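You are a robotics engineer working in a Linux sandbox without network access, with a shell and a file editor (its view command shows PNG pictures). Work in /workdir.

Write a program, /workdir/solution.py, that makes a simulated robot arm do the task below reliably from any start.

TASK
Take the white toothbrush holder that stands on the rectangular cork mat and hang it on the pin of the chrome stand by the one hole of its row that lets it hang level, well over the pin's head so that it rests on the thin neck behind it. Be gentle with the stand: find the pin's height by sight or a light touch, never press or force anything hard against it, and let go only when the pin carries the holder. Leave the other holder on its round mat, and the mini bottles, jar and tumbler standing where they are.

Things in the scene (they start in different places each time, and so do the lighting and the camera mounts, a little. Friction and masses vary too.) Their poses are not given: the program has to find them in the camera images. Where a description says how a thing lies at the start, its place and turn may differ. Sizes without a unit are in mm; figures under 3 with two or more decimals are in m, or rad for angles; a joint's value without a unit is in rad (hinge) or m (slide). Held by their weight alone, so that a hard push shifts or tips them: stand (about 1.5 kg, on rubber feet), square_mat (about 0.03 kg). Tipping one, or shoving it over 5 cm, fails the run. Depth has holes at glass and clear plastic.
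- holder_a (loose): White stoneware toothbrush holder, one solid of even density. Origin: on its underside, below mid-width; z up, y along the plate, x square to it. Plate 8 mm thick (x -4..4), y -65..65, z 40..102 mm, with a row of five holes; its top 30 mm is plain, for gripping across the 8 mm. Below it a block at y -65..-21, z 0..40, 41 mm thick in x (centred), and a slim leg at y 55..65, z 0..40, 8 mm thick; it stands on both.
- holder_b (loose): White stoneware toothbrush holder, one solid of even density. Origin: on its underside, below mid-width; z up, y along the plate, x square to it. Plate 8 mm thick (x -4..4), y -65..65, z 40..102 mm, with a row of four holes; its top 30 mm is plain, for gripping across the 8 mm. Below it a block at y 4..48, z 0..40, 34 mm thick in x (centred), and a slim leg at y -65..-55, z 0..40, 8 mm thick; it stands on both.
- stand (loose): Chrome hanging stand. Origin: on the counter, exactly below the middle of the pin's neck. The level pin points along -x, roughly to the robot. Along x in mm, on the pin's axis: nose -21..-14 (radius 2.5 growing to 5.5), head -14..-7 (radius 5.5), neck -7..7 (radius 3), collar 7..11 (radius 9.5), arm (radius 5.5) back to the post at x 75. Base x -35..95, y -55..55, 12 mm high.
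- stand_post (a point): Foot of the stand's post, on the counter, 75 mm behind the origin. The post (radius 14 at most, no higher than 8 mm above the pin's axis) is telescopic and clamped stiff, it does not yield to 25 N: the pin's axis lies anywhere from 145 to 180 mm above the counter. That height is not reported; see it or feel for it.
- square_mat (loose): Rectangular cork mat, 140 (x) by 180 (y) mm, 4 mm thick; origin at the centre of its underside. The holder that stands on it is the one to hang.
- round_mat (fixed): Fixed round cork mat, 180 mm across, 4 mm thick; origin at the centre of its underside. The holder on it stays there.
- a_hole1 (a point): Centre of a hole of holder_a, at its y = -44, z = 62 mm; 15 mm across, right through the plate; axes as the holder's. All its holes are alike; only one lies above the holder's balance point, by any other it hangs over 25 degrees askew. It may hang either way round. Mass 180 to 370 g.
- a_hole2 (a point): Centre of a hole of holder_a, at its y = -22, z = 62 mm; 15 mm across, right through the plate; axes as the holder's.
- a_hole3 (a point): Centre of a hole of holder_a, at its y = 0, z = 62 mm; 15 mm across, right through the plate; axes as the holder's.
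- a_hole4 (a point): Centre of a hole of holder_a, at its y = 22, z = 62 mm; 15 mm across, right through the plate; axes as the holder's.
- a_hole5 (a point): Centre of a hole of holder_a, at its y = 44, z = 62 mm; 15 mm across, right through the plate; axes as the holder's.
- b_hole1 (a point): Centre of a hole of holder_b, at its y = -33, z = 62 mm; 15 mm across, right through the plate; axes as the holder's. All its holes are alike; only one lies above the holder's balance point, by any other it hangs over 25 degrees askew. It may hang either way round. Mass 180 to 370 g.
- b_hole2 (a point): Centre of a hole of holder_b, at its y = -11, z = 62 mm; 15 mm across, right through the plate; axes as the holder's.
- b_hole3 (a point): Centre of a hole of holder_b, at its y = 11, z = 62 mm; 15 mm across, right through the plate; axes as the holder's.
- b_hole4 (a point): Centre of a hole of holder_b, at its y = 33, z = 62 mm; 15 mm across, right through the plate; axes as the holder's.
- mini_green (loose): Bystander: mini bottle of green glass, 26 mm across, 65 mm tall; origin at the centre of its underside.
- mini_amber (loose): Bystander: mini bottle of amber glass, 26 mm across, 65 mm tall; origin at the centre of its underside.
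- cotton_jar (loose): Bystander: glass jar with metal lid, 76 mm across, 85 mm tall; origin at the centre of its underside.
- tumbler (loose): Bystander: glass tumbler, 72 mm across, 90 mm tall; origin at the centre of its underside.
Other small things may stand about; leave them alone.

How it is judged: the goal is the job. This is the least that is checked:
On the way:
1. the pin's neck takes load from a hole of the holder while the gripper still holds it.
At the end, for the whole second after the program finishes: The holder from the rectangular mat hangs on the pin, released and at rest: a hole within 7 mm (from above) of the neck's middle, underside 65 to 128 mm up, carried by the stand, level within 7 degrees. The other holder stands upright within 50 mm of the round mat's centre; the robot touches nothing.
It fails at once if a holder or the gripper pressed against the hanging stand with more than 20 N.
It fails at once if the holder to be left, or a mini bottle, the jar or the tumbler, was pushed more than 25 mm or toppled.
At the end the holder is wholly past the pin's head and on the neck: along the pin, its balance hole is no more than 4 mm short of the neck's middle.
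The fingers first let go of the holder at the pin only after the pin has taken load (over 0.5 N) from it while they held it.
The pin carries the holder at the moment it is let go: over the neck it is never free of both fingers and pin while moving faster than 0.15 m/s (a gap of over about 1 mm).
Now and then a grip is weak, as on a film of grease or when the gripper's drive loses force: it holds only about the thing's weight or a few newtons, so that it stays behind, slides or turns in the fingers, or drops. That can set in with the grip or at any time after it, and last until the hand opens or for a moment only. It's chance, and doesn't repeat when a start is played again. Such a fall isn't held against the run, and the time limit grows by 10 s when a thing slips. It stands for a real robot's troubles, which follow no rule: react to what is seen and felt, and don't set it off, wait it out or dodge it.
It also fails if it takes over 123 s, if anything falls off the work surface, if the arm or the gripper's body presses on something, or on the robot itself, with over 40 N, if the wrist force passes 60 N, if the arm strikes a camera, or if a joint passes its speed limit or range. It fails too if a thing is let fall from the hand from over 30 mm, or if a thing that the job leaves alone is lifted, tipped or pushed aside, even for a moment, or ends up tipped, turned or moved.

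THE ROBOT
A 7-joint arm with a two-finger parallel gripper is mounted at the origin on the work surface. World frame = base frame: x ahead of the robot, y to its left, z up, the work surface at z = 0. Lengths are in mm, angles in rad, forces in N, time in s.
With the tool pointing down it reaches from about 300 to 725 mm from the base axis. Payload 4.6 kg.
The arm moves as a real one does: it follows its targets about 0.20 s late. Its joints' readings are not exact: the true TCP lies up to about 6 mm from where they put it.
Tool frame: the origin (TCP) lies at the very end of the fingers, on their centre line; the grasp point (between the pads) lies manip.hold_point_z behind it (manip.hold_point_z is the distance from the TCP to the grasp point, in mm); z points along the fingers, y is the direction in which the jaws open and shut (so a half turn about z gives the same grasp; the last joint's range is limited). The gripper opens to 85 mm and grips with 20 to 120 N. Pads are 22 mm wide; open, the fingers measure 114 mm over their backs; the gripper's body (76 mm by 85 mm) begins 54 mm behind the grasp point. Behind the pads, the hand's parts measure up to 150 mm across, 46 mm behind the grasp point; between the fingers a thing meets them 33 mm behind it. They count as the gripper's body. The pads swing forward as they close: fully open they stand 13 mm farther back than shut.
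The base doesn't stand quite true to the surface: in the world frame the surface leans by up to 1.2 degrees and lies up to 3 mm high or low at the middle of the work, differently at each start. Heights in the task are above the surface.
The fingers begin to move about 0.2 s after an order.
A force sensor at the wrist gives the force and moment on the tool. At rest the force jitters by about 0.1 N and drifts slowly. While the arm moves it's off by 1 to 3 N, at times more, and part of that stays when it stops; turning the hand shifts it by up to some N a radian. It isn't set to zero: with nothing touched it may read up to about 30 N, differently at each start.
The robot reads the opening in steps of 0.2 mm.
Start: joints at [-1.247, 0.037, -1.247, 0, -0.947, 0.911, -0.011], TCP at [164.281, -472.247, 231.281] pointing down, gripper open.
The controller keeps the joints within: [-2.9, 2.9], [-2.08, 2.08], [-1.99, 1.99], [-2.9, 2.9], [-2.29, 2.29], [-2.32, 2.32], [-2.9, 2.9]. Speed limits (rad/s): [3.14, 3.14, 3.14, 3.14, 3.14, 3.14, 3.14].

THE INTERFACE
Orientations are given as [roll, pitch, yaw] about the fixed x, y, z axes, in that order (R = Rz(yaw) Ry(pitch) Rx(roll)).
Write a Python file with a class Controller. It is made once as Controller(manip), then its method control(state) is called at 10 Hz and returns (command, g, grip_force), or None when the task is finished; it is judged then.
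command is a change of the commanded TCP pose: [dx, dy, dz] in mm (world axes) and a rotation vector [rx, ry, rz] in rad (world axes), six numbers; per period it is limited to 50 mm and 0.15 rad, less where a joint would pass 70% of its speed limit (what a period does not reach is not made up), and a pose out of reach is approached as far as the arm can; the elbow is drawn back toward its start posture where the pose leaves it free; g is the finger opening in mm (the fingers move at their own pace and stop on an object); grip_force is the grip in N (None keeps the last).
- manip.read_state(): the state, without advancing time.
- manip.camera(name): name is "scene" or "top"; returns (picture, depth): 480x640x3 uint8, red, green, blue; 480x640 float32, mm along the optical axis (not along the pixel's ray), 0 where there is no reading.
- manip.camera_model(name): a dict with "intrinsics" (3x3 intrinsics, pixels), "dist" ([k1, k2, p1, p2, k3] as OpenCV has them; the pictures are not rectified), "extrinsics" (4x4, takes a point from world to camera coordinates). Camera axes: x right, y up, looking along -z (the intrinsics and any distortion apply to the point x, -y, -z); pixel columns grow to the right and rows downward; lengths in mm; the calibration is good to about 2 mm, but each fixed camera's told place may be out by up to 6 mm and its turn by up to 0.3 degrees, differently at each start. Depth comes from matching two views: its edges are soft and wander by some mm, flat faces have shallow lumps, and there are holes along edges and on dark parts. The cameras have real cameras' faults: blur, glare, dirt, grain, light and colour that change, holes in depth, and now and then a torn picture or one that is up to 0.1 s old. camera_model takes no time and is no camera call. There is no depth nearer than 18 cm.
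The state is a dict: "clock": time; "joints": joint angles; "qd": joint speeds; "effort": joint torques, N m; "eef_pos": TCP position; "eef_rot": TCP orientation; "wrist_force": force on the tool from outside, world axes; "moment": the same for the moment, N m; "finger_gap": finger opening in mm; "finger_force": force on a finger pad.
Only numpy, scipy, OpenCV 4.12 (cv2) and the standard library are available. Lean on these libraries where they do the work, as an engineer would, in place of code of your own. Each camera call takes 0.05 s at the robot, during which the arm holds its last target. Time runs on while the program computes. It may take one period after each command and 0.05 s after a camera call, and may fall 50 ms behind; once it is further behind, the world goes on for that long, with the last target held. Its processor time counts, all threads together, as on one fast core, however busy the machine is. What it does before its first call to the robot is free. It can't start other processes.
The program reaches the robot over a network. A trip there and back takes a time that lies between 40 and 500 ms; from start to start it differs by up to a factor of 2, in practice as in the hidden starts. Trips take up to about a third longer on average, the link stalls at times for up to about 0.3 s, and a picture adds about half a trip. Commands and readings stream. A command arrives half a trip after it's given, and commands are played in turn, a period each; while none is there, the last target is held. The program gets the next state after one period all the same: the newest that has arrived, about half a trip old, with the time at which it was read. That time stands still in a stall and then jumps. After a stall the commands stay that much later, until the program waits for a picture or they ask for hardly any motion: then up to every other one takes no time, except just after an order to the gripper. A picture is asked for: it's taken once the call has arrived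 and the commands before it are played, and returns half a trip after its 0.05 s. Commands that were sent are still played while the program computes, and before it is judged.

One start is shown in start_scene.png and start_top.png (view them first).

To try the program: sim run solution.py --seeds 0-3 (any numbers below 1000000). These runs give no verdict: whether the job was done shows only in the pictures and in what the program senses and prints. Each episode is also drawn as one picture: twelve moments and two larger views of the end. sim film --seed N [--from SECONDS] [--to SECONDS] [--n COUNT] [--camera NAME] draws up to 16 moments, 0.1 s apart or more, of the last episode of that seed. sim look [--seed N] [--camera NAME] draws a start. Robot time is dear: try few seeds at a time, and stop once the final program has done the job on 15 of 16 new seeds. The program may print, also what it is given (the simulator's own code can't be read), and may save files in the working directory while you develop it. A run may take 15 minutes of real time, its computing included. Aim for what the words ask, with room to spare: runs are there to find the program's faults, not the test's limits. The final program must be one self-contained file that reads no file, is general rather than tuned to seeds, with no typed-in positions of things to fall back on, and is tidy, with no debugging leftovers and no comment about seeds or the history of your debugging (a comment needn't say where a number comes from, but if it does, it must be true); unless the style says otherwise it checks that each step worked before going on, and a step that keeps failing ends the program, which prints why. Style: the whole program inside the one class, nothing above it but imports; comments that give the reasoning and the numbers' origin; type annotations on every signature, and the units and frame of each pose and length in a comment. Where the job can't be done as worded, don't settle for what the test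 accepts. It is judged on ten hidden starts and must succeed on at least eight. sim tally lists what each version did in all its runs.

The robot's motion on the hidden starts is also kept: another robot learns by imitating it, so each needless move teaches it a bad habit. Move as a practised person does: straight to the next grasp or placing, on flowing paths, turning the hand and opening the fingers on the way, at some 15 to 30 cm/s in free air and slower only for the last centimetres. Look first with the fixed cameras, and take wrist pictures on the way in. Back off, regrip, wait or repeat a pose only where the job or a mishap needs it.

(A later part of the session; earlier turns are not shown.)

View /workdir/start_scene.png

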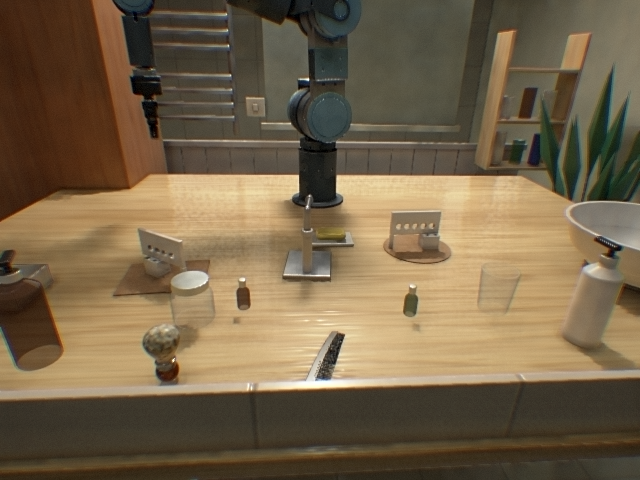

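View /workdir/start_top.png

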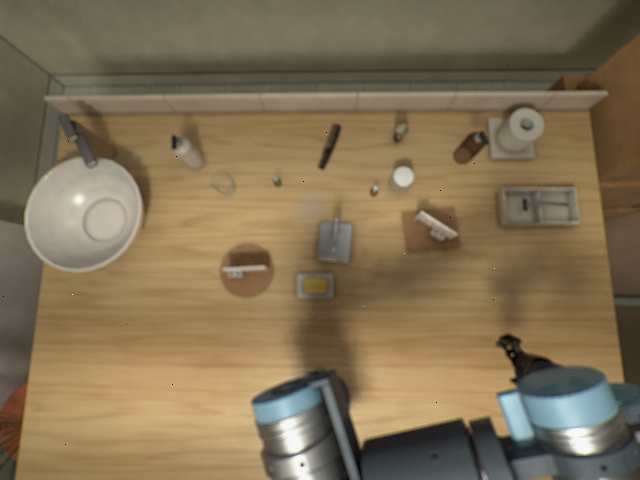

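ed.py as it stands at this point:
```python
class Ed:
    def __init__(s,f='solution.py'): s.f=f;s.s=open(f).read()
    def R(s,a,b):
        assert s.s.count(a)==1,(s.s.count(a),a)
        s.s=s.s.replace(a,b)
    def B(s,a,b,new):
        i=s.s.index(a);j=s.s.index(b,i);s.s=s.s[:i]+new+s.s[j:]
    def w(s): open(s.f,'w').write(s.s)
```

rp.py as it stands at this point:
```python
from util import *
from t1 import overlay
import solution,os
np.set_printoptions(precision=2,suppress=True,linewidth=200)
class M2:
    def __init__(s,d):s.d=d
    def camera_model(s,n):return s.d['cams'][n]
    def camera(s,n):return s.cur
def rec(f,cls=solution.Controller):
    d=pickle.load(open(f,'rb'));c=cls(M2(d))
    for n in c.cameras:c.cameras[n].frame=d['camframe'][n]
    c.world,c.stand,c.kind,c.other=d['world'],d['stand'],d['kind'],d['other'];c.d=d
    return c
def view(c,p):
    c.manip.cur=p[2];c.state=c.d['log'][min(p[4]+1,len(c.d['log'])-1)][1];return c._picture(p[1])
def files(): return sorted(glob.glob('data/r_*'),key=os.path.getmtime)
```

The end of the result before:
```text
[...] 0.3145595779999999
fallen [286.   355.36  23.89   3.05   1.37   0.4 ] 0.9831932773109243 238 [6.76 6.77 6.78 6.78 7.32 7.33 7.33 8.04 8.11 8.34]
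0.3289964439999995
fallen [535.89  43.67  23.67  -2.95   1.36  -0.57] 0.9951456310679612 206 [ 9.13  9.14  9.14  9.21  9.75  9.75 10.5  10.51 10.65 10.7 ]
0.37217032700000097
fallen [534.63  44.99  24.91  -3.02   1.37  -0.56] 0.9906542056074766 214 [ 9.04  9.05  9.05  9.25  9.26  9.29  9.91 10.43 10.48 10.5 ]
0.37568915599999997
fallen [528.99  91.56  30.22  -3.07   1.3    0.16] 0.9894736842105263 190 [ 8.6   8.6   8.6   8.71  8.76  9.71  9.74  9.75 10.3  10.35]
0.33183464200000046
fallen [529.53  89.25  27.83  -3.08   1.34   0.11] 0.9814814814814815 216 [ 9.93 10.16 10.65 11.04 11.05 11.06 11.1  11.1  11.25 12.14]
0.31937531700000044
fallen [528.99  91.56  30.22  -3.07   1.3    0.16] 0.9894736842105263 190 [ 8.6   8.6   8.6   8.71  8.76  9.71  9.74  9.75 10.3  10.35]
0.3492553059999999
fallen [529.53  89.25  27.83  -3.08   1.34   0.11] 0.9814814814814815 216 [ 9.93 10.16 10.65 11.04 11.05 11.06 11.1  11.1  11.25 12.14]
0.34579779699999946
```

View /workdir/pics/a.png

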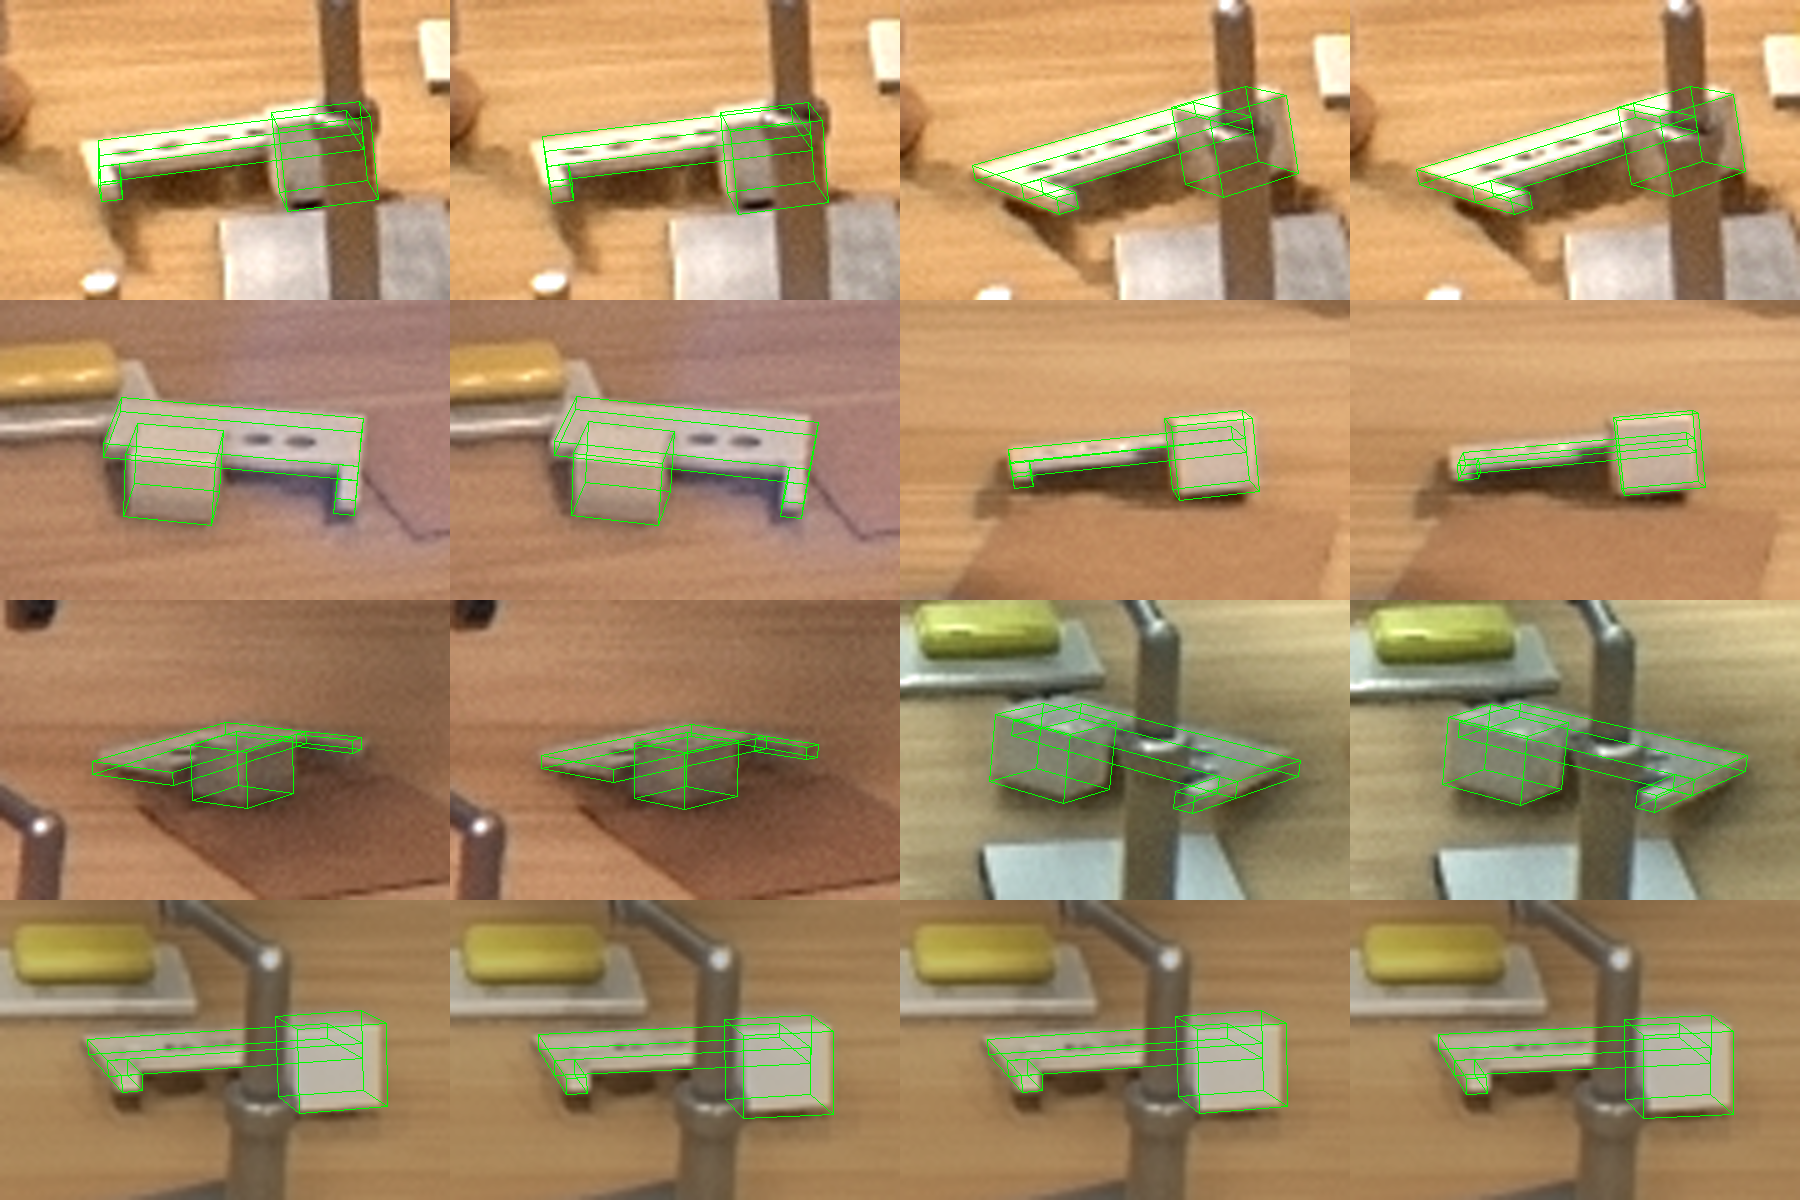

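```bash
cd /workdir; mkdir -p old4; mv data/r_* old4/; python3 - <<'E'
from ed import Ed
e=Ed()
e.R('''                laid[2, 3] -= self._apply(laid, np.vstack([self._box(*box) for box in self._boxes(self.kind)]))[:, 2].min()
''','''                laid[2, 3] -= max(block[2] - 27, 0)  # it may have been lying on something
''')
e.R('''        if self._room(grasp) < 3:
            raise self.Failed("there is no room for the hand over the holder")
''','')
e.R('''is not None:
                return standing
''','''is not None:
                if self._room(self._hole(standing) @ self._frame([0, 0, self.GRIP_Z - self.HOLE_Z, np.pi, 0, np.pi / 2])) < -5:
                    raise self.Failed("the holder has landed where there is no room for the hand")
                return standing
''')
e.w()
E
cat solution.py devtail.py drop.py > dev.py; sim run dev.py --seeds 20,21,24,26
```

```text
seed 20: stopped at 51.47 s: the force at the wrist passed 60 N (51.47 s, 2.03 s of it while the program computed)
  peaks (forces smoothed over 0.04 s; joint_speed as a share of its limit): {'wrist_N': 60.68, 'joint_speed': 0.3}
  printed:
    0.0 identify a [ 3.87  7.81 15.31 15.66] [435.12 316.09   4.89   0.     0.     2.86] 0.6 1.0 [571.6  -92.9  162.72   0.     0.     0.06]
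    6.3 fingers [0.71 0.36 3.25 0.   0.   0.  ] 0.86 0.53
    8.9 carry 22.0 0
    DROP at tick 27 _thread [526.68 -95.55 183.72]
    11.9 holder 0.37 0.0 [  1.73   1.74 -21.29  -0.06  -0.     0.  ]
    11.9 aim 0.71 [-1.37 -0.48 -0.29  0.    0.    0.01]
    13.4 holder 0.37 0.0 [  0.99  -1.02 -15.72   0.     0.    -0.  ]
    13.4 aim 0.69 [-2.02 -0.44 -0.34  0.    0.    0.01]
    At 14.3 s the holder left the fingers.
    15.7 slip 0.0 0.0 [526.73 -95.75 183.97]
    15.7 fallen [ 502.69 -102.87   28.95    2.98    1.35    0.51] 0.99 162 [10.4  10.88 11.04 11.26 11.29 11.46 11.72 11.85 12.11 12.41]
    The holder has fallen over: moving it to a clear spot.
    21.2 block 43.68 26.04 [ 0.39 -0.02  0.25] [-0.34 -0.18 -1.93  0.16 -0.91  0.32  2.08]
    23.9 fallen [ 501.97 -106.15   30.28    3.09    1.32    0.62] 0.98 190 [10.53 10.53 10.59 10.93 11.37 11.47 11.77 11.77 11.83 11.91]
    The holder has fallen over: moving it to a clear spot.
    29.4 block 43.03 63.03 [ 0.32 -0.23  0.39] [-0.4  -0.17 -1.93  0.22 -0.92  0.32  2.02]
    32.7 moved 43.03 61.32 [-0.01 -0.12 -1.75  0.24 -0.99  0.52  1.5 ]
    37.7 set [-2.58 -1.15 11.9 ] [-0.02 -0.08  0.85] [ 0.18  0.05 -1.72  0.23 -0.87  0.54  1.28]
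    40.3 fallen [460.71 226.39  30.27  -3.14   1.32   1.97] 0.98 244 [5.19 5.19 5.51 5.77 5.77 7.2  7.52 7.56 7.86 7.86]
    Standing the holder up.
    46.4 block 43.2 63.53 [-0.01 -0.02  0.26] [-0.26  0.52 -1.51  0.68 -0.88  0.85  0.8 ]
    50.2 moved 43.03 63.16 [ 0.9   0.24 -1.6  -0.48 -0.89  0.7   2.13]
seed 21: stopped at 33.23 s: the force at the wrist passed 60 N (33.23 s, 1.54 s of it while the program computed)
  peaks (forces smoothed over 0.04 s; joint_speed as a share of its limit): {'wrist_N': 60.22, 'joint_speed': 0.31}
  printed:
    0.0 identify b [ 4.23  9.   11.14 12.84] [452.19 268.29   6.54   0.     0.     2.42] 0.63 1.0 [631.66 -74.79 162.11   0.     0.    -0.05]
    5.6 fingers [-1.37 -0.44  8.26  0.    0.    0.  ] 0.77 0.99
    8.0 carry 22.0 0
    DROP at tick 13 _carry [478.69  69.6  183.11]
    At 10.3 s the holder left the fingers.
    11.4 slip 0.0 0.0 [586.71 -72.6  183.38]
    11.4 fallen [486.44  92.67  16.69   2.15   1.54  -1.  ] 0.99 294 [6.09 6.09 6.11 6.14 6.15 7.33 7.72 7.74 7.82 7.99]
    The holder has fallen over: moving it to a clear spot.
    17.5 block 42.87 61.56 [ 0.33 -0.1   0.41] [ 0.16  0.07 -1.69 -0.04 -0.85  0.53  0.17]
    20.3 moved 42.87 61.04 [ 0.42 -0.16 -1.76 -0.03 -1.    0.58  1.19]
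    25.3 set [-2.78 -2.11 14.5 ] [ 0.22 -0.04  0.5 ] [ 0.53 -0.15 -1.88 -0.02 -0.97  0.49  1.58]
    27.9 fallen [366.91 198.51  23.4   -3.11   1.39  -1.13] 1.0 162 [6.21 6.22 6.49 6.66 6.87 6.93 6.97 7.46 7.51 7.53]
    Standing the holder up.
seed 24: ran (30.05 s, 0.71 s of it while the program computed)
  peaks (forces smoothed over 0.04 s; joint_speed as a share of its limit): {'wrist_N': 12.67, 'joint_speed': 0.26}
  printed:
    0.0 identify a [ 7.39 11.27 18.79 19.51] [ 404.63 -211.04    3.36    0.      0.      3.15] 0.6 0.97 [604.07 -79.74 168.49   0.     0.     0.03]
    4.1 fingers [-0.39  0.86  1.7   0.    0.    0.  ] 0.8 0.77
    6.2 carry 22.0 0
    DROP at tick 5 _carry [ 404.48 -188.99  153.74]
    At 7.7 s the holder left the fingers.
    8.8 slip 0.0 0.0 [554.24 -82.81 189.85]
    8.8 identify a [-2.68  5.14] [ 407.76 -220.8     3.04    0.      0.      3.24] 0.6 0.98 [604.07 -79.74 168.49   0.     0.     0.03]
    12.3 carry 22.0 0
    14.5 holder 0.66 0.99 [-1.    2.18  0.74 -0.    0.    0.  ]
    14.5 aim 0.67 [-0.2   0.09 -0.26  0.    0.   -0.  ]
    14.5 grip [ 0.97 -1.95 21.09  3.14 -0.   -1.57]
    25.7 lower [-0.02 -0.01  1.29] [ 1.59 -2.12 15.87]
    26.2 lowered [-0.83  0.31  6.31]
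    28.0 holder 0.72 1.0 [ 2.3  -0.61  0.43  0.01  0.02  0.01]
    28.0 hung [ 0.85 -0.23 -5.14 -0.01 -0.02  0.01]
    Done: the holder hangs 0.4 degrees from level, +0.9 mm from the middle of the neck.
    data/r_2560_6719.pkl
seed 26: stopped at 30.48 s: the force at the wrist passed 60 N (30.48 s, 1.5 s of it while the program computed)
  peaks (forces smoothed over 0.04 s; joint_speed as a share of its limit): {'wrist_N': 60.2, 'joint_speed': 0.24}
  printed:
    0.0 identify b [ 9.84 12.69 15.21 17.85] [ 578.94 -294.11    5.06    0.      0.      3.31] 0.7 1.0 [617.34  48.74 153.55   0.     0.     0.  ]
    4.8 fingers [-1.5  0.7  0.9  0.   0.   0. ] 0.77 0.84
    7.5 carry 22.0 0
    DROP at tick 21 _thread [572.34  48.68 174.55]
    10.1 holder 0.37 0.0 [ -0.18 -13.4  -19.45  -0.01  -0.    -0.  ]
    10.1 aim 0.67 [-0.84  0.07  0.6   0.    0.   -0.  ]
    At 11.0 s the holder left the fingers.
    12.3 slip 0.0 0.0 [572.4   48.49 174.77]
    12.3 fallen [534.74  43.18  25.41  -3.06   1.34  -0.57] 0.99 199 [ 9.6   9.6   9.6   9.83  9.83 10.52 10.84 10.9  10.96 11.01]
    The holder has fallen over: moving it to a clear spot.
    17.7 block 43.03 62.31 [ 0.29 -0.25  0.42] [ 0.2  -0.04 -1.83 -0.17 -0.82  0.38  0.91]
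    20.1 moved 42.71 63.01 [ 0.46 -0.14 -1.79 -0.22 -0.93  0.51  1.4 ]
    22.3 set [-1.39 -1.78  8.81] [0.24 0.05 6.67] [ 0.65 -0.06 -1.83 -0.23 -0.91  0.51  1.84]
    25.0 fallen [426.16 175.2   22.53   3.03   1.42  -1.21] 0.98 249 [ 8.42  8.49  8.51  8.53  9.27  9.29  9.31 10.04 10.05 10.12]
    Standing the holder up.
seed 20 drawn, picture: /workdir/pics/film_48_20.png
seed 21 drawn, picture: /workdir/pics/film_48_21.png
seed 24 drawn, picture: /workdir/pics/film_48_24.png
seed 26 drawn, picture: /workdir/pics/film_48_26.png
4 run
```

```bash
cd /workdir; sim film --seed 20 --from 43 --to 51.4 --n 12; sim film --seed 21 --from 28.5 --to 33.2 --n 8
```

View /workdir/pics/film_48_20.png

View /workdir/pics/film_48_21.png

```text
picture: /workdir/pics/part_0_20.png
picture: /workdir/pics/part_1_21.png
```

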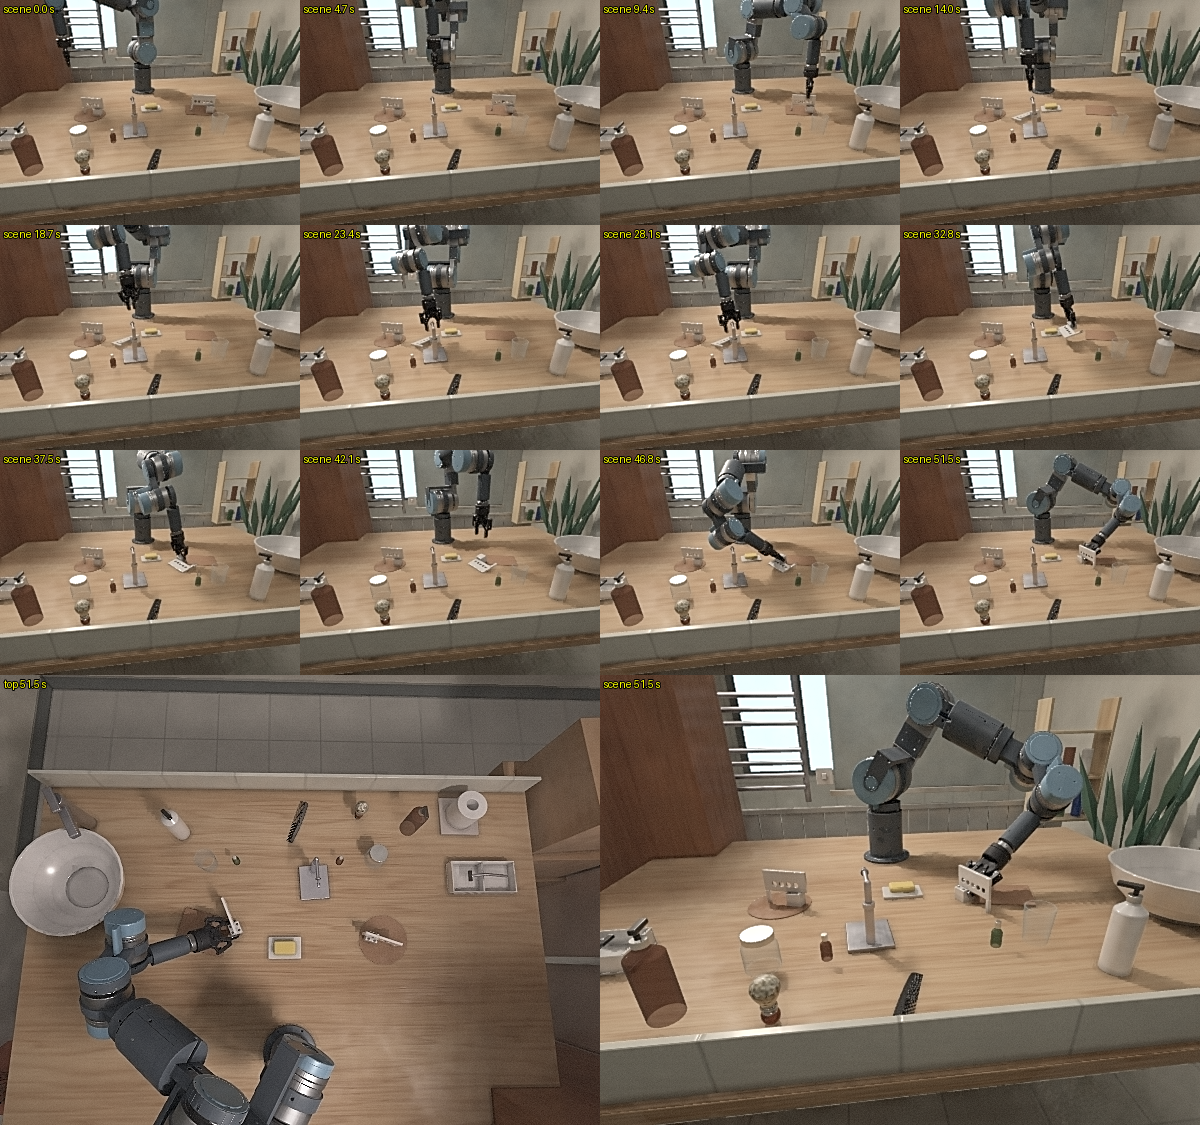

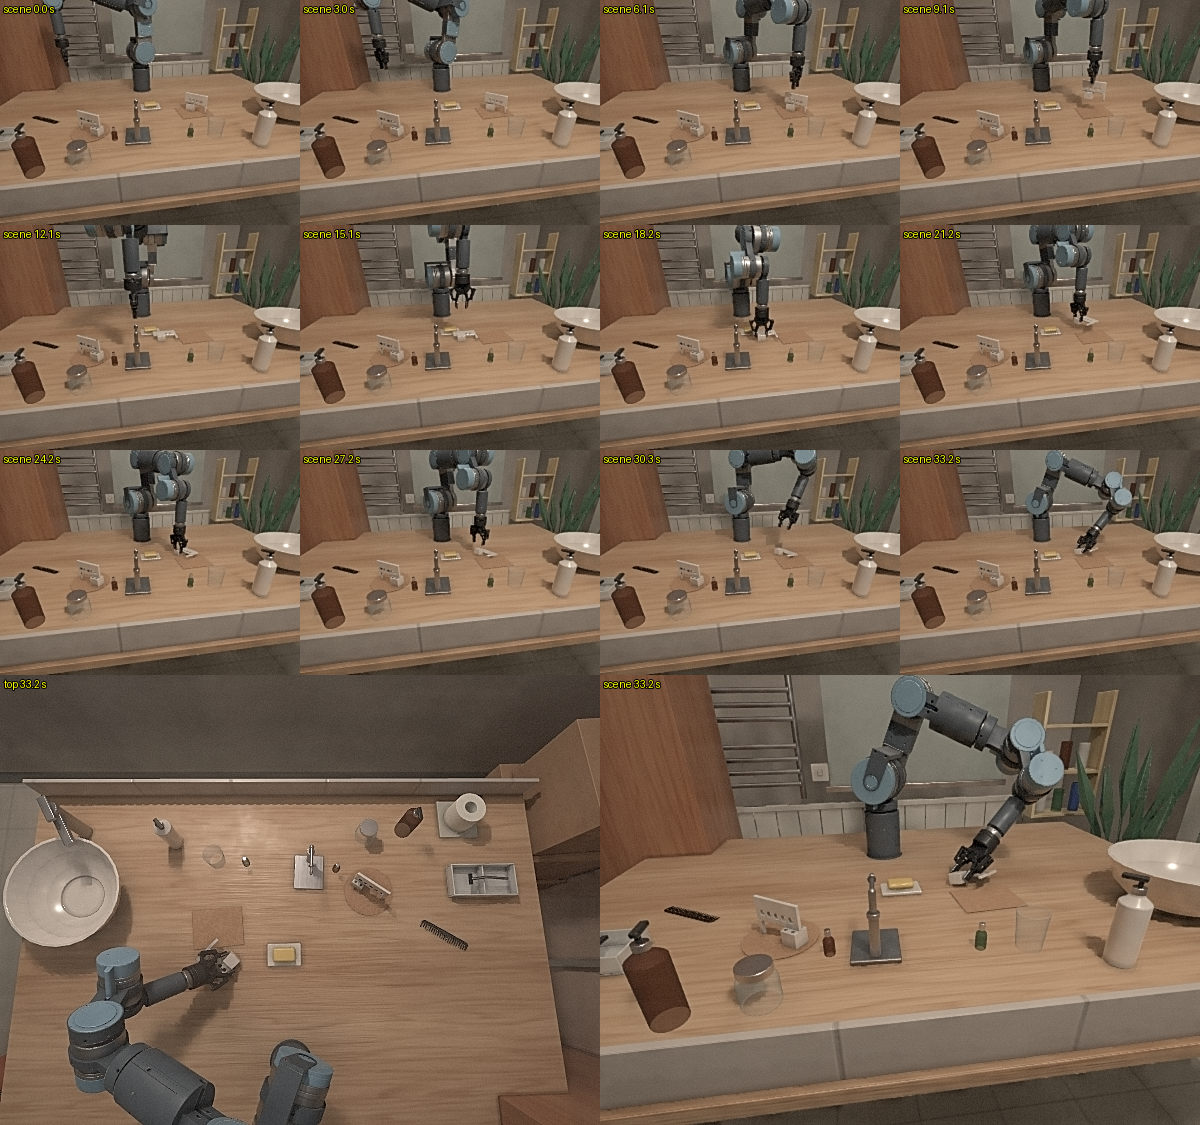

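```bash
cd /workdir; python3 - <<'E'
from ed import Ed
e=Ed()
e.R("        self.calibrated_at: np.ndarray | None = None  # x, y where the fingertips were last measured\n","        self.calibrated: np.ndarray | None = None  # TCP frame at which the fingertips were last measured\n")
e.R("elsewhere = self.calibrated_at is None or np.linalg.norm(holder[:2] - self.calibrated_at) > 80",
    "elsewhere = (self.calibrated is None or np.linalg.norm((grasp - self.calibrated)[:2, 3]) > 80\n                     or np.linalg.norm(self._turn(self.calibrated, grasp)) > 0.4)")
e.R("self.calibrated_at = told[:2]","self.calibrated = self._commanded()")
e.R("if self.calibrated_at is None:","if self.calibrated is None:")
e.R("seen.support > 0.3:","seen.support > 0.4:")
e.R('''(holder frame): 3 mm under its middle, to clear the plate."""
        return np.array([0, np.mean(self.HOLDERS[self.kind].block), 17])''','''(holder frame): 6 mm under its middle, so that the pads clear the plate."""
        return np.array([0, np.mean(self.HOLDERS[self.kind].block), 14])''')
e.R("self._block() - 4 * back]","self._block() + 2 * back]")
e.R('''        yield from self._glide([before[:3, 3], (before + grasp)[:3, 3] / 2], grasp, 110)
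''','''        yield from self._glide([], before, 160)
        yield from self._see_fingers()
        yield from self._glide([self._shifted(grasp, -40 * grasp[:3, 2])[:3, 3]], grasp, 80)
''')
e.R("self._set_down(place, 6)","self._set_down(place, 14)")
e.R("-doubt]), 2.5))","-doubt]), 3))")
e.R("SWING_GRIP), 30)","SWING_GRIP), 40)")
e.R("SWING_GRIP = np.radians(38)  # half of the 104 degrees from lying to standing, less the 14 it slopes","SWING_GRIP = np.radians(34)  # from the block's face: the hand leans 48 degrees when it lies, 56 when it stands")
e.R("swings from a lean of 52 degrees on one side\n        to the same on the other.","swings from a lean of some 50 degrees on one\n        side to the same on the other.")
e.R("SEAT = 0.5 ","SEAT = 1.0 ")
e.R("brisk = 6","brisk = 8")
e.R("-0.3 if period < brisk else -0.07","-0.3 if period < brisk else -0.08")
e.R("hence 0.7 mm/s","hence 0.8 mm/s")
e.w()
E
cat solution.py devtail.py drop.py > dev.py; sim run dev.py --seeds 20,21,25,26
```

```text
seed 20: ran (78.26 s, 1.67 s of it while the program computed)
  peaks (forces smoothed over 0.04 s; joint_speed as a share of its limit): {'wrist_N': 25.0, 'joint_speed': 0.55}
  printed:
    0.0 identify a [ 3.87  7.81 15.31 15.66] [435.12 316.09   4.89   0.     0.     2.86] 0.6 1.0 [571.6  -92.9  162.72   0.     0.     0.06]
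    6.3 fingers [0.81 0.23 3.07 0.   0.   0.  ] 0.88 0.49
    9.0 carry 22.0 0
    DROP at tick 27 _thread [526.68 -95.55 183.72]
    12.0 holder 0.37 0.0 [  2.02   0.44 -22.05  -0.03  -0.     0.  ]
    12.0 aim 0.7 [-1.73 -0.61 -0.11  0.    0.    0.01]
    13.4 holder 0.37 0.0 [  1.01  -1.34 -15.7    0.01  -0.    -0.  ]
    13.4 aim 0.72 [-1.53 -0.48 -0.03  0.    0.    0.01]
    At 14.4 s the holder left the fingers.
    15.7 slip 0.0 0.0 [526.75 -95.78 184.  ]
    15.7 fallen [ 500.16 -106.01   27.62    3.04    1.33    0.51] 0.99 185 [10.54 10.55 10.55 11.4  11.44 11.79 11.79 12.02 12.6  12.63]
    The holder has fallen over: moving it to a clear spot.
    19.3 fingers [-3.55 -2.47 -0.77  0.    0.    0.  ] 0.7 0.89
    22.7 block 42.87 61.75 [ 0.24 -0.17  0.31] [-0.35 -0.19 -1.94  0.18 -0.92  0.31  2.13]
    25.9 moved 42.71 68.73 [-0.07 -0.12 -1.74  0.23 -0.98  0.52  1.54]
    32.1 set [-0.52  1.03  4.03] [ 0.13 -0.11  3.5 ] [ 0.08  0.03 -1.72  0.23 -0.87  0.54  1.29]
    34.8 fallen [486.18 171.3   28.82  -3.13   1.33   1.91] 0.99 253 [5.26 5.26 5.4  5.47 7.5  7.51 7.56 7.91 8.08 8.12]
    Standing the holder up.
    38.9 fingers [ 2.96 -0.82 -0.49  0.    0.    0.  ] 0.76 0.63
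    42.2 block 43.03 64.79 [ 0.35 -0.17  0.28] [-0.33  0.48 -1.49  0.63 -0.87  0.84  0.83]
    46.2 moved 43.03 63.92 [ 0.82  0.24 -1.58 -0.52 -0.9   0.72  2.13]
    51.7 set [-0.17  2.06  9.33] [ 0.03 -0.25  4.98] [ 1.01  0.66 -1.42 -0.73 -0.86  0.91  2.39]
    55.2 identify a [-5.52 -0.46] [489.36 163.9    2.38   0.     0.    -1.26] 0.75 0.96 [571.6  -92.9  162.72   0.     0.     0.06]
    58.4 fingers [-1.07  0.19  1.6   0.    0.    0.  ] 0.45 0.76
    61.0 carry 22.0 0
    63.4 holder 0.75 1.0 [ 0.03 -2.04 -1.04 -0.01 -0.    0.  ]
    63.4 aim 0.69 [-1.1  -0.22 -0.86  0.    0.    0.  ]
    63.4 grip [ 0.09  1.32 22.77 -3.14 -0.01  1.57]
    73.5 lower [-0.04 -0.29  0.96] [ 1.07  1.21 17.94]
    73.9 lowered [-1.1   0.09  6.66]
    75.8 holder 0.75 1.0 [ 1.1  -0.66  0.35 -0.01 -0.   -0.01]
    75.8 hung [ 0.77 -0.37 -4.92 -0.01 -0.   -0.01]
    Done: the holder hangs 0.3 degrees from level, +0.8 mm from the middle of the neck.
    data/r_5301_11169.pkl
seed 21: ran (32.16 s, 0.75 s of it while the program computed)
  peaks (forces smoothed over 0.04 s; joint_speed as a share of its limit): {'wrist_N': 14.71, 'joint_speed': 0.31}
  printed:
    0.0 identify b [ 4.23  9.   11.14 12.84] [452.19 268.29   6.54   0.     0.     2.42] 0.63 1.0 [631.66 -74.79 162.11   0.     0.    -0.05]
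    5.7 fingers [ 0.   -0.92  8.72  0.    0.    0.  ] 0.75 0.97
    8.0 carry 22.0 0
    DROP at tick 13 _carry [478.69  69.6  183.11]
    At 10.3 s the holder left the fingers.
    11.4 slip 0.0 0.0 [586.71 -72.61 183.37]
    11.4 identify b [-5.47  2.64] [508.4   99.15   2.69   0.     0.     2.69] 0.67 1.0 [631.66 -74.79 162.11   0.     0.    -0.05]
    13.9 fingers [-0.38 -0.72 -0.38  0.    0.    0.  ] 0.74 0.7
    16.1 carry 22.0 0
    18.2 holder 0.63 0.99 [-0.74 -2.11 -1.11  0.01  0.    0.  ]
    18.2 aim 0.66 [-0.36 -0.08 -0.41  0.    0.    0.  ]
    18.2 grip [ 0.65  1.7  22.96 -3.14 -0.01  1.57]
    27.8 lower [-0.6  -0.32  1.27] [ 1.8  1.5 18.3]
    28.2 lowered [-1.4  -0.05  6.49]
    30.1 holder 0.67 1.0 [ 2.41  1.02  1.45 -0.02  0.01 -0.01]
    30.1 hung [ 1.84 -0.17 -4.2   0.02 -0.01 -0.01]
    Done: the holder hangs 1.2 degrees from level, +1.8 mm from the middle of the neck.
    data/r_6202_11170.pkl
seed 25: ran (69.2 s, 1.51 s of it while the program computed)
  peaks (forces smoothed over 0.04 s; joint_speed as a share of its limit): {'wrist_N': 15.24, 'joint_speed': 0.52}
  printed:
    0.0 identify b [ 4.41  7.74 10.82 12.51] [338.01 338.26   3.58   0.     0.     3.73] 0.64 0.93 [621.15  75.26 158.84   0.     0.     0.34]
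    5.7 fingers [ 4.71 -1.76  3.23  0.    0.    0.  ] 0.6 0.57
    7.9 carry 22.0 0
    DROP at tick 5 _carry [345.07 326.43 157.15]
    At 9.4 s the holder left the fingers.
    10.4 slip 0.0 0.0 [491.34 119.81 180.21]
    10.4 fallen [282.64 352.17  24.27   3.08   1.34   0.4 ] 0.97 243 [6.6  6.68 6.68 6.72 6.75 7.2  7.23 7.81 7.87 7.94]
    The holder has fallen over: moving it to a clear spot.
    14.6 fingers [-0.88  2.49 -0.61  0.    0.    0.  ] 0.54 0.49
    17.4 block 42.71 59.35 [-0.08  0.    0.34] [ 0.98 -0.28 -1.97 -0.12 -1.15  0.12  0.55]
    20.5 moved 42.71 60.59 [ 1.08 -0.1  -1.69 -0.22 -1.13  0.44  1.57]
    26.4 set [-0.24 -1.96  8.48] [ 0.25 -0.2   3.96] [ 1.06 -0.02 -1.76 -0.21 -0.95  0.53  1.82]
    28.8 fallen [314.61 318.1   26.34   2.87   1.39  -1.3 ] 0.85 275 [8.2  8.84 8.87 8.92 8.93 9.01 9.02 9.02 9.57 9.59]
    Standing the holder up.
    32.3 fingers [ 4.49  1.32 -2.19  0.    0.    0.  ] 0.45 0.98
    35.2 block 46.62 57.27 [ 0.22 -0.19  0.46] [ 1.36  0.52 -1.38 -0.47 -0.89  0.96  2.38]
    39.0 moved 46.62 58.04 [ 0.12 -0.03 -1.88  0.59 -1.01  0.61  1.08]
    43.2 set [-0.44 -1.65  4.84] [-0.03 -0.18  7.99] [-0.08  0.3  -1.85  0.75 -0.97  0.71  0.78]
    46.5 identify b [-5.98 -0.71] [317.81 324.22   5.65   0.     0.     1.94] 0.81 1.0 [621.15  75.26 158.84   0.     0.     0.34]
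    49.2 fingers [-5.16 -1.91  1.53  0.    0.    0.  ] 0.54 0.47
    51.3 carry 22.0 0
    54.1 holder 0.61 0.99 [-0.16 -5.7  -1.53  0.02  0.   -0.  ]
    54.1 aim 0.71 [-0.07 -0.15  0.2   0.    0.    0.  ]
    54.1 grip [ 2.11  3.34 23.28 -3.14 -0.02  1.57]
    64.8 lower [-0.15 -0.03  1.23] [ 1.84  4.03 17.7 ]
    65.3 lowered [-0.97  0.11  5.94]
    67.1 holder 0.62 1.0 [ 2.55 -1.28  0.15  0.04  0.01  0.  ]
    67.1 hung [ 1.12  0.14 -4.9  -0.04 -0.01  0.  ]
    Done: the holder hangs 2.0 degrees from level, +1.1 mm from the middle of the neck.
    data/r_872_11173.pkl
seed 26: ran (74.92 s, 1.64 s of it while the program computed)
  peaks (forces smoothed over 0.04 s; joint_speed as a share of its limit): {'wrist_N': 17.77, 'joint_speed': 0.51}
  printed:
    0.0 identify b [ 9.84 12.69 15.21 17.85] [ 578.94 -294.11    5.06    0.      0.      3.31] 0.7 1.0 [617.34  48.74 153.55   0.     0.     0.  ]
    4.8 fingers [-1.11  0.86  1.08  0.    0.    0.  ] 0.78 0.73
    7.5 carry 22.0 0
    DROP at tick 21 _thread [572.34  48.68 174.55]
    10.1 holder 0.33 0.0 [  0.09 -13.26 -18.19  -0.05  -0.    -0.  ]
    10.1 aim 0.68 [-0.93  0.22  0.56  0.    0.   -0.  ]
    At 11.0 s the holder left the fingers.
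    12.3 slip 0.0 0.0 [572.38  48.49 174.76]
    12.3 fallen [529.99  40.34  24.29  -3.06   1.37  -0.6 ] 1.0 204 [ 8.95  8.95  9.3   9.78  9.78 10.07 10.48 10.76 10.8  10.8 ]
    The holder has fallen over: moving it to a clear spot.
    15.7 fingers [1.06 8.05 0.55 0.   0.   0.  ] 0.62 0.96
    19.1 block 42.87 62.86 [ 0.31 -0.19  0.39] [ 0.16 -0.04 -1.81 -0.15 -0.83  0.4   0.88]
    22.2 moved 42.87 61.65 [-0.02 -0.06 -1.69 -0.2  -0.91  0.57  1.51]
    29.2 set [-1.32 -0.82  7.35] [ 0.19 -0.4   1.26] [-0.14  0.06 -1.71 -0.21 -0.86  0.54  1.79]
    31.9 fallen [ 472.2  -170.82   24.14   -3.11    1.38   -1.86] 0.97 253 [5.51 5.56 6.08 6.54 6.8  7.12 7.5  7.52 7.67 8.24]
    Standing the holder up.
    35.9 fingers [ 1.38 -4.41 -2.19  0.    0.    0.  ] 0.84 0.08
    39.2 block 42.87 63.69 [ 0.4  -0.27  0.36] [ 0.28  0.46 -1.52 -0.63 -0.86  0.8   2.28]
    43.0 moved 42.87 62.94 [-0.84  0.26 -1.54  0.5  -0.9   0.76  1.01]
    49.4 set [-0.7  -0.76  5.57] [ 0.04 -0.18  2.14] [-1.03  0.66 -1.38  0.7  -0.86  0.94  0.77]
    52.9 identify b [-5.61 -1.21] [ 478.11 -166.16   -0.43    0.      0.      1.25] 0.71 0.98 [617.34  48.74 153.55   0.     0.     0.  ]
    56.0 fingers [-1.63 -2.58  1.74  0.    0.    0.  ] 0.8 0.54
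    58.7 carry 22.0 0
    61.1 holder 0.72 1.0 [0.23 7.53 1.81 0.01 0.   0.  ]
    61.1 aim 0.67 [-0.77  0.32  0.07  0.    0.   -0.01]
    61.1 grip [-0.24 -6.58 20.04 -3.14 -0.01 -1.57]
    70.1 lower [-0.21 -0.18  1.77] [ 0.82 -6.81 16.05]
    70.6 lowered [-1.72 -0.42  8.94]
    72.5 holder 0.72 0.99 [-0.57 -2.38  1.45 -0.04  0.02 -0.01]
    72.5 hung [ 1.1  -0.2  -4.4  -0.04  0.02 -0.01]
    Done: the holder hangs 2.0 degrees from level, +1.1 mm from the middle of the neck.
    data/r_972_11174.pkl
seed 20 drawn, picture: /workdir/pics/film_52_20.png
seed 21 drawn, picture: /workdir/pics/film_52_21.png
seed 25 drawn, picture: /workdir/pics/film_52_25.png
seed 26 drawn, picture: /workdir/pics/film_52_26.png
4 run
```

```bash
cd /workdir; export OMP_NUM_THREADS=1 OPENBLAS_NUM_THREADS=1; cat > t16.py <<'E'
from rp import *
from multiprocessing import Pool
import sys
def go(f):
    d=pickle.load(open(f,'rb'))
    class M(M2):
        def camera(s,n): return [p for p in d['pics'] if p[1]==n][0][2]
    c=solution.Controller(M(d));c._survey();k=c.kind;vs=[c._picture('scene'),c._picture('top')];out=[f[:13],k]
    c.note=lambda *a:out.extend([a[1],a[2]-a[2][0],(a[3]-c.other)[[0,1,2,5]],'%.2f %.2f'%(a[4],a[5])])
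    e=c._eye(c.other);r=c._identify(vs,c.other,'ab');out.append('OK' if r is not None and c.kind!=k else 'BAD')
    return np.degrees(np.arctan(abs(e[1]/e[0]))),' '.join(map(str,out))
fs={f.split('_')[1]:f for f in glob.glob('old[234]/r_*')}
for a,r in sorted(Pool(4).map(go,fs.values())):print('%.0f'%a,r)
E
python3 t16.py; cat > t17.py <<'E'
from rp import *
from multiprocessing import Pool
def go(f):
    c=rec(f);d=c.d;N=[n for n in d['notes'] if n[0]=='grip']
    if not N:return ''
    grip=c._frame(N[-1][1]);p=d['pics'][-2];v=view(c,p);c.target=d['log'][p[4]-1][2]
    c.reversed=np.cos([n for n in d['notes'] if n[0]=='identify'][-1][3][5]-c.stand[5])<0
    h0=c._fit_held(v,grip);o=[]
    for dy,dz,r in((0,10,0),(0,17,0),(4,8,.1),(-4,8,-.1),(7,5,.2),(-7,5,-.2),(0,5,.3)):
        h=c._fit_held(v,c._frame([0,dy,-dz,r,0,0])@grip);o.append('None' if h is None else '%.1f'%np.linalg.norm((c._hole(h)-c._hole(h0))[:3,3]))
    return f[:13]+' '+' '.join(o)
for r in Pool(4).map(go,glob.glob('old3/r_*')+files()):print(r)
E
python3 t17.py
```

```text
6 old2/r_1240_1 b a [ 0.    4.45  9.72 11.38] [-1.13  2.89  1.21 -0.  ] 0.61 1.00 OK
6 old2/r_2531_1 a b [0.   4.8  7.43 8.46] [-1.35 -0.64  0.76 -0.04] 0.68 1.00 OK
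7 old2/r_285_10 b a [ 0.    3.66  9.55 10.73] [-2.68  1.87  1.18  3.14] 0.62 1.00 OK
8 old2/r_5314_1 b a [0.   4.45 6.49 9.57] [0.84 4.35 0.21 0.01] 0.78 0.98 OK
22 old3/r_5137_2 b a [ 0.    4.2   9.09 10.  ] [-0.5   3.12  1.88  3.17] 0.68 0.99 OK
29 old3/r_4059_2 a b [0.   4.08 6.99 8.03] [ 4.64 -1.07 -1.21  3.13] 0.55 0.99 OK
31 old4/r_53_292 a b [0.   4.44 6.99 9.36] [-4.1   0.77  0.49 -0.04] 0.65 1.00 OK
34 old4/r_5301_5 a b [ 0.    4.5   8.51 11.12] [0.24 7.81 0.52 0.03] 0.67 0.99 OK
37 old2/r_691_14 b a [0.   0.83 5.5  5.57] [-4.    6.31  1.18  3.18] 0.49 0.90 BAD
41 old3/r_159_21 b a [ 0.    4.61  8.68 10.15] [-0.36 -0.37  0.53  0.01] 0.75 1.00 OK
44 old3/r_2962_2 b a [0.   2.37 7.25 9.07] [-8.15  1.14 -1.55 -0.06] 0.66 0.95 OK
44 old2/r_2105_1 a b [ 0.    4.89  8.63 10.3 ] [-2.75 -0.56  0.37  0.01] 0.74 0.99 OK
50 old4/r_6202_5 b a [0.   1.57 6.32 7.22] [-4.79 -5.67  0.24  3.13] 0.63 1.00 OK
50 old3/r_1677_2 a b [0.   2.14 5.79 6.68] [-2.66 -0.03 -1.01  0.03] 0.61 0.98 OK
51 old2/r_2145_1 a b [0.   3.11 6.62 8.35] [-9.39  3.68  1.32  0.01] 0.74 0.93 OK
52 old4/r_226_31 a b [0.   3.25 4.   6.75] [-2.26  0.78  1.24 -0.03] 0.66 1.00 OK
57 old2/r_1378_1 b a [0.   3.44 5.65 6.1 ] [-0.18  2.72  0.98  3.13] 0.74 0.99 OK
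60 old3/r_2984_2 a b [0.   4.38 5.35 7.89] [-3.88  4.72  1.92  0.  ] 0.77 1.00 OK
62 old4/r_2560_3 a b [0.   5.72 6.   8.59] [-5.42 -0.43  0.64  3.19] 0.68 0.93 OK
63 old3/r_3259_2 a b [0.   2.05 5.94 7.66] [-3.71 -3.74 -1.04 -0.  ] 0.75 0.99 OK
64 old4/r_202_29 b a [0.   4.87 5.81 6.39] [-1.93  2.04  0.9   3.11] 0.69 0.98 OK
68 old2/r_3595_1 b a [0.   3.22 5.8  6.46] [-2.37  2.59 -0.59 -0.03] 0.67 1.00 OK
70 old2/r_4416_1 a b [0.   2.5  4.47 6.04] [-4.82 -0.59 -3.98 -0.01] 0.62 1.00 OK
73 old2/r_4104_1 b a [0.   3.38 7.3  7.76] [-0.68 -0.75 -0.15  3.14] 0.73 0.88 OK
80 old3/r_3047_2 b a [0.   1.99 5.92 8.7 ] [ 3.5  -0.15  2.27  0.02] 0.55 0.71 OK
83 old4/r_872_30 b a [0.   4.68 5.88 8.98] [-1.82  7.68  0.25  0.06] 0.59 0.06 OK
88 old4/r_972_31 b a [0.   2.84 5.67 6.98] [-3.16 -7.59 -0.01  0.03] 0.54 0.00 OK
90 old2/r_3963_1 a b [0.   2.39 4.61 5.46] [-0.22  2.54  0.27  0.02] 0.44 0.22 OK
old3/r_3259_2 0.0 0.1 0.1 0.1 None None None
old3/r_2962_2 0.0 0.0 0.0 0.1 0.1 None None
old3/r_4059_2 0.1 0.0 0.3 0.2 None 0.5 None
old3/r_5137_2 0.0 0.1 0.2 0.2 3.3 None 3.9
old3/r_3047_2 0.1 0.1 0.0 0.2 0.1 22.0 None
old3/r_1677_2 0.1 0.1 0.1 0.2 None None None
old3/r_2984_2 0.0 0.1 0.2 0.1 None 5.3 None

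data/r_2560_6 0.0 0.1 0.1 0.1 None None None
data/r_6202_1 0.0 0.1 0.1 0.0 1.6 0.2 None
data/r_872_11 0.0 0.1 0.5 0.3 1.8 1.2 None
data/r_972_11 0.1 0.1 0.1 0.0 None 0.1 None
data/r_5301_1 0.0 0.1 0.1 0.1 0.0 None None
```

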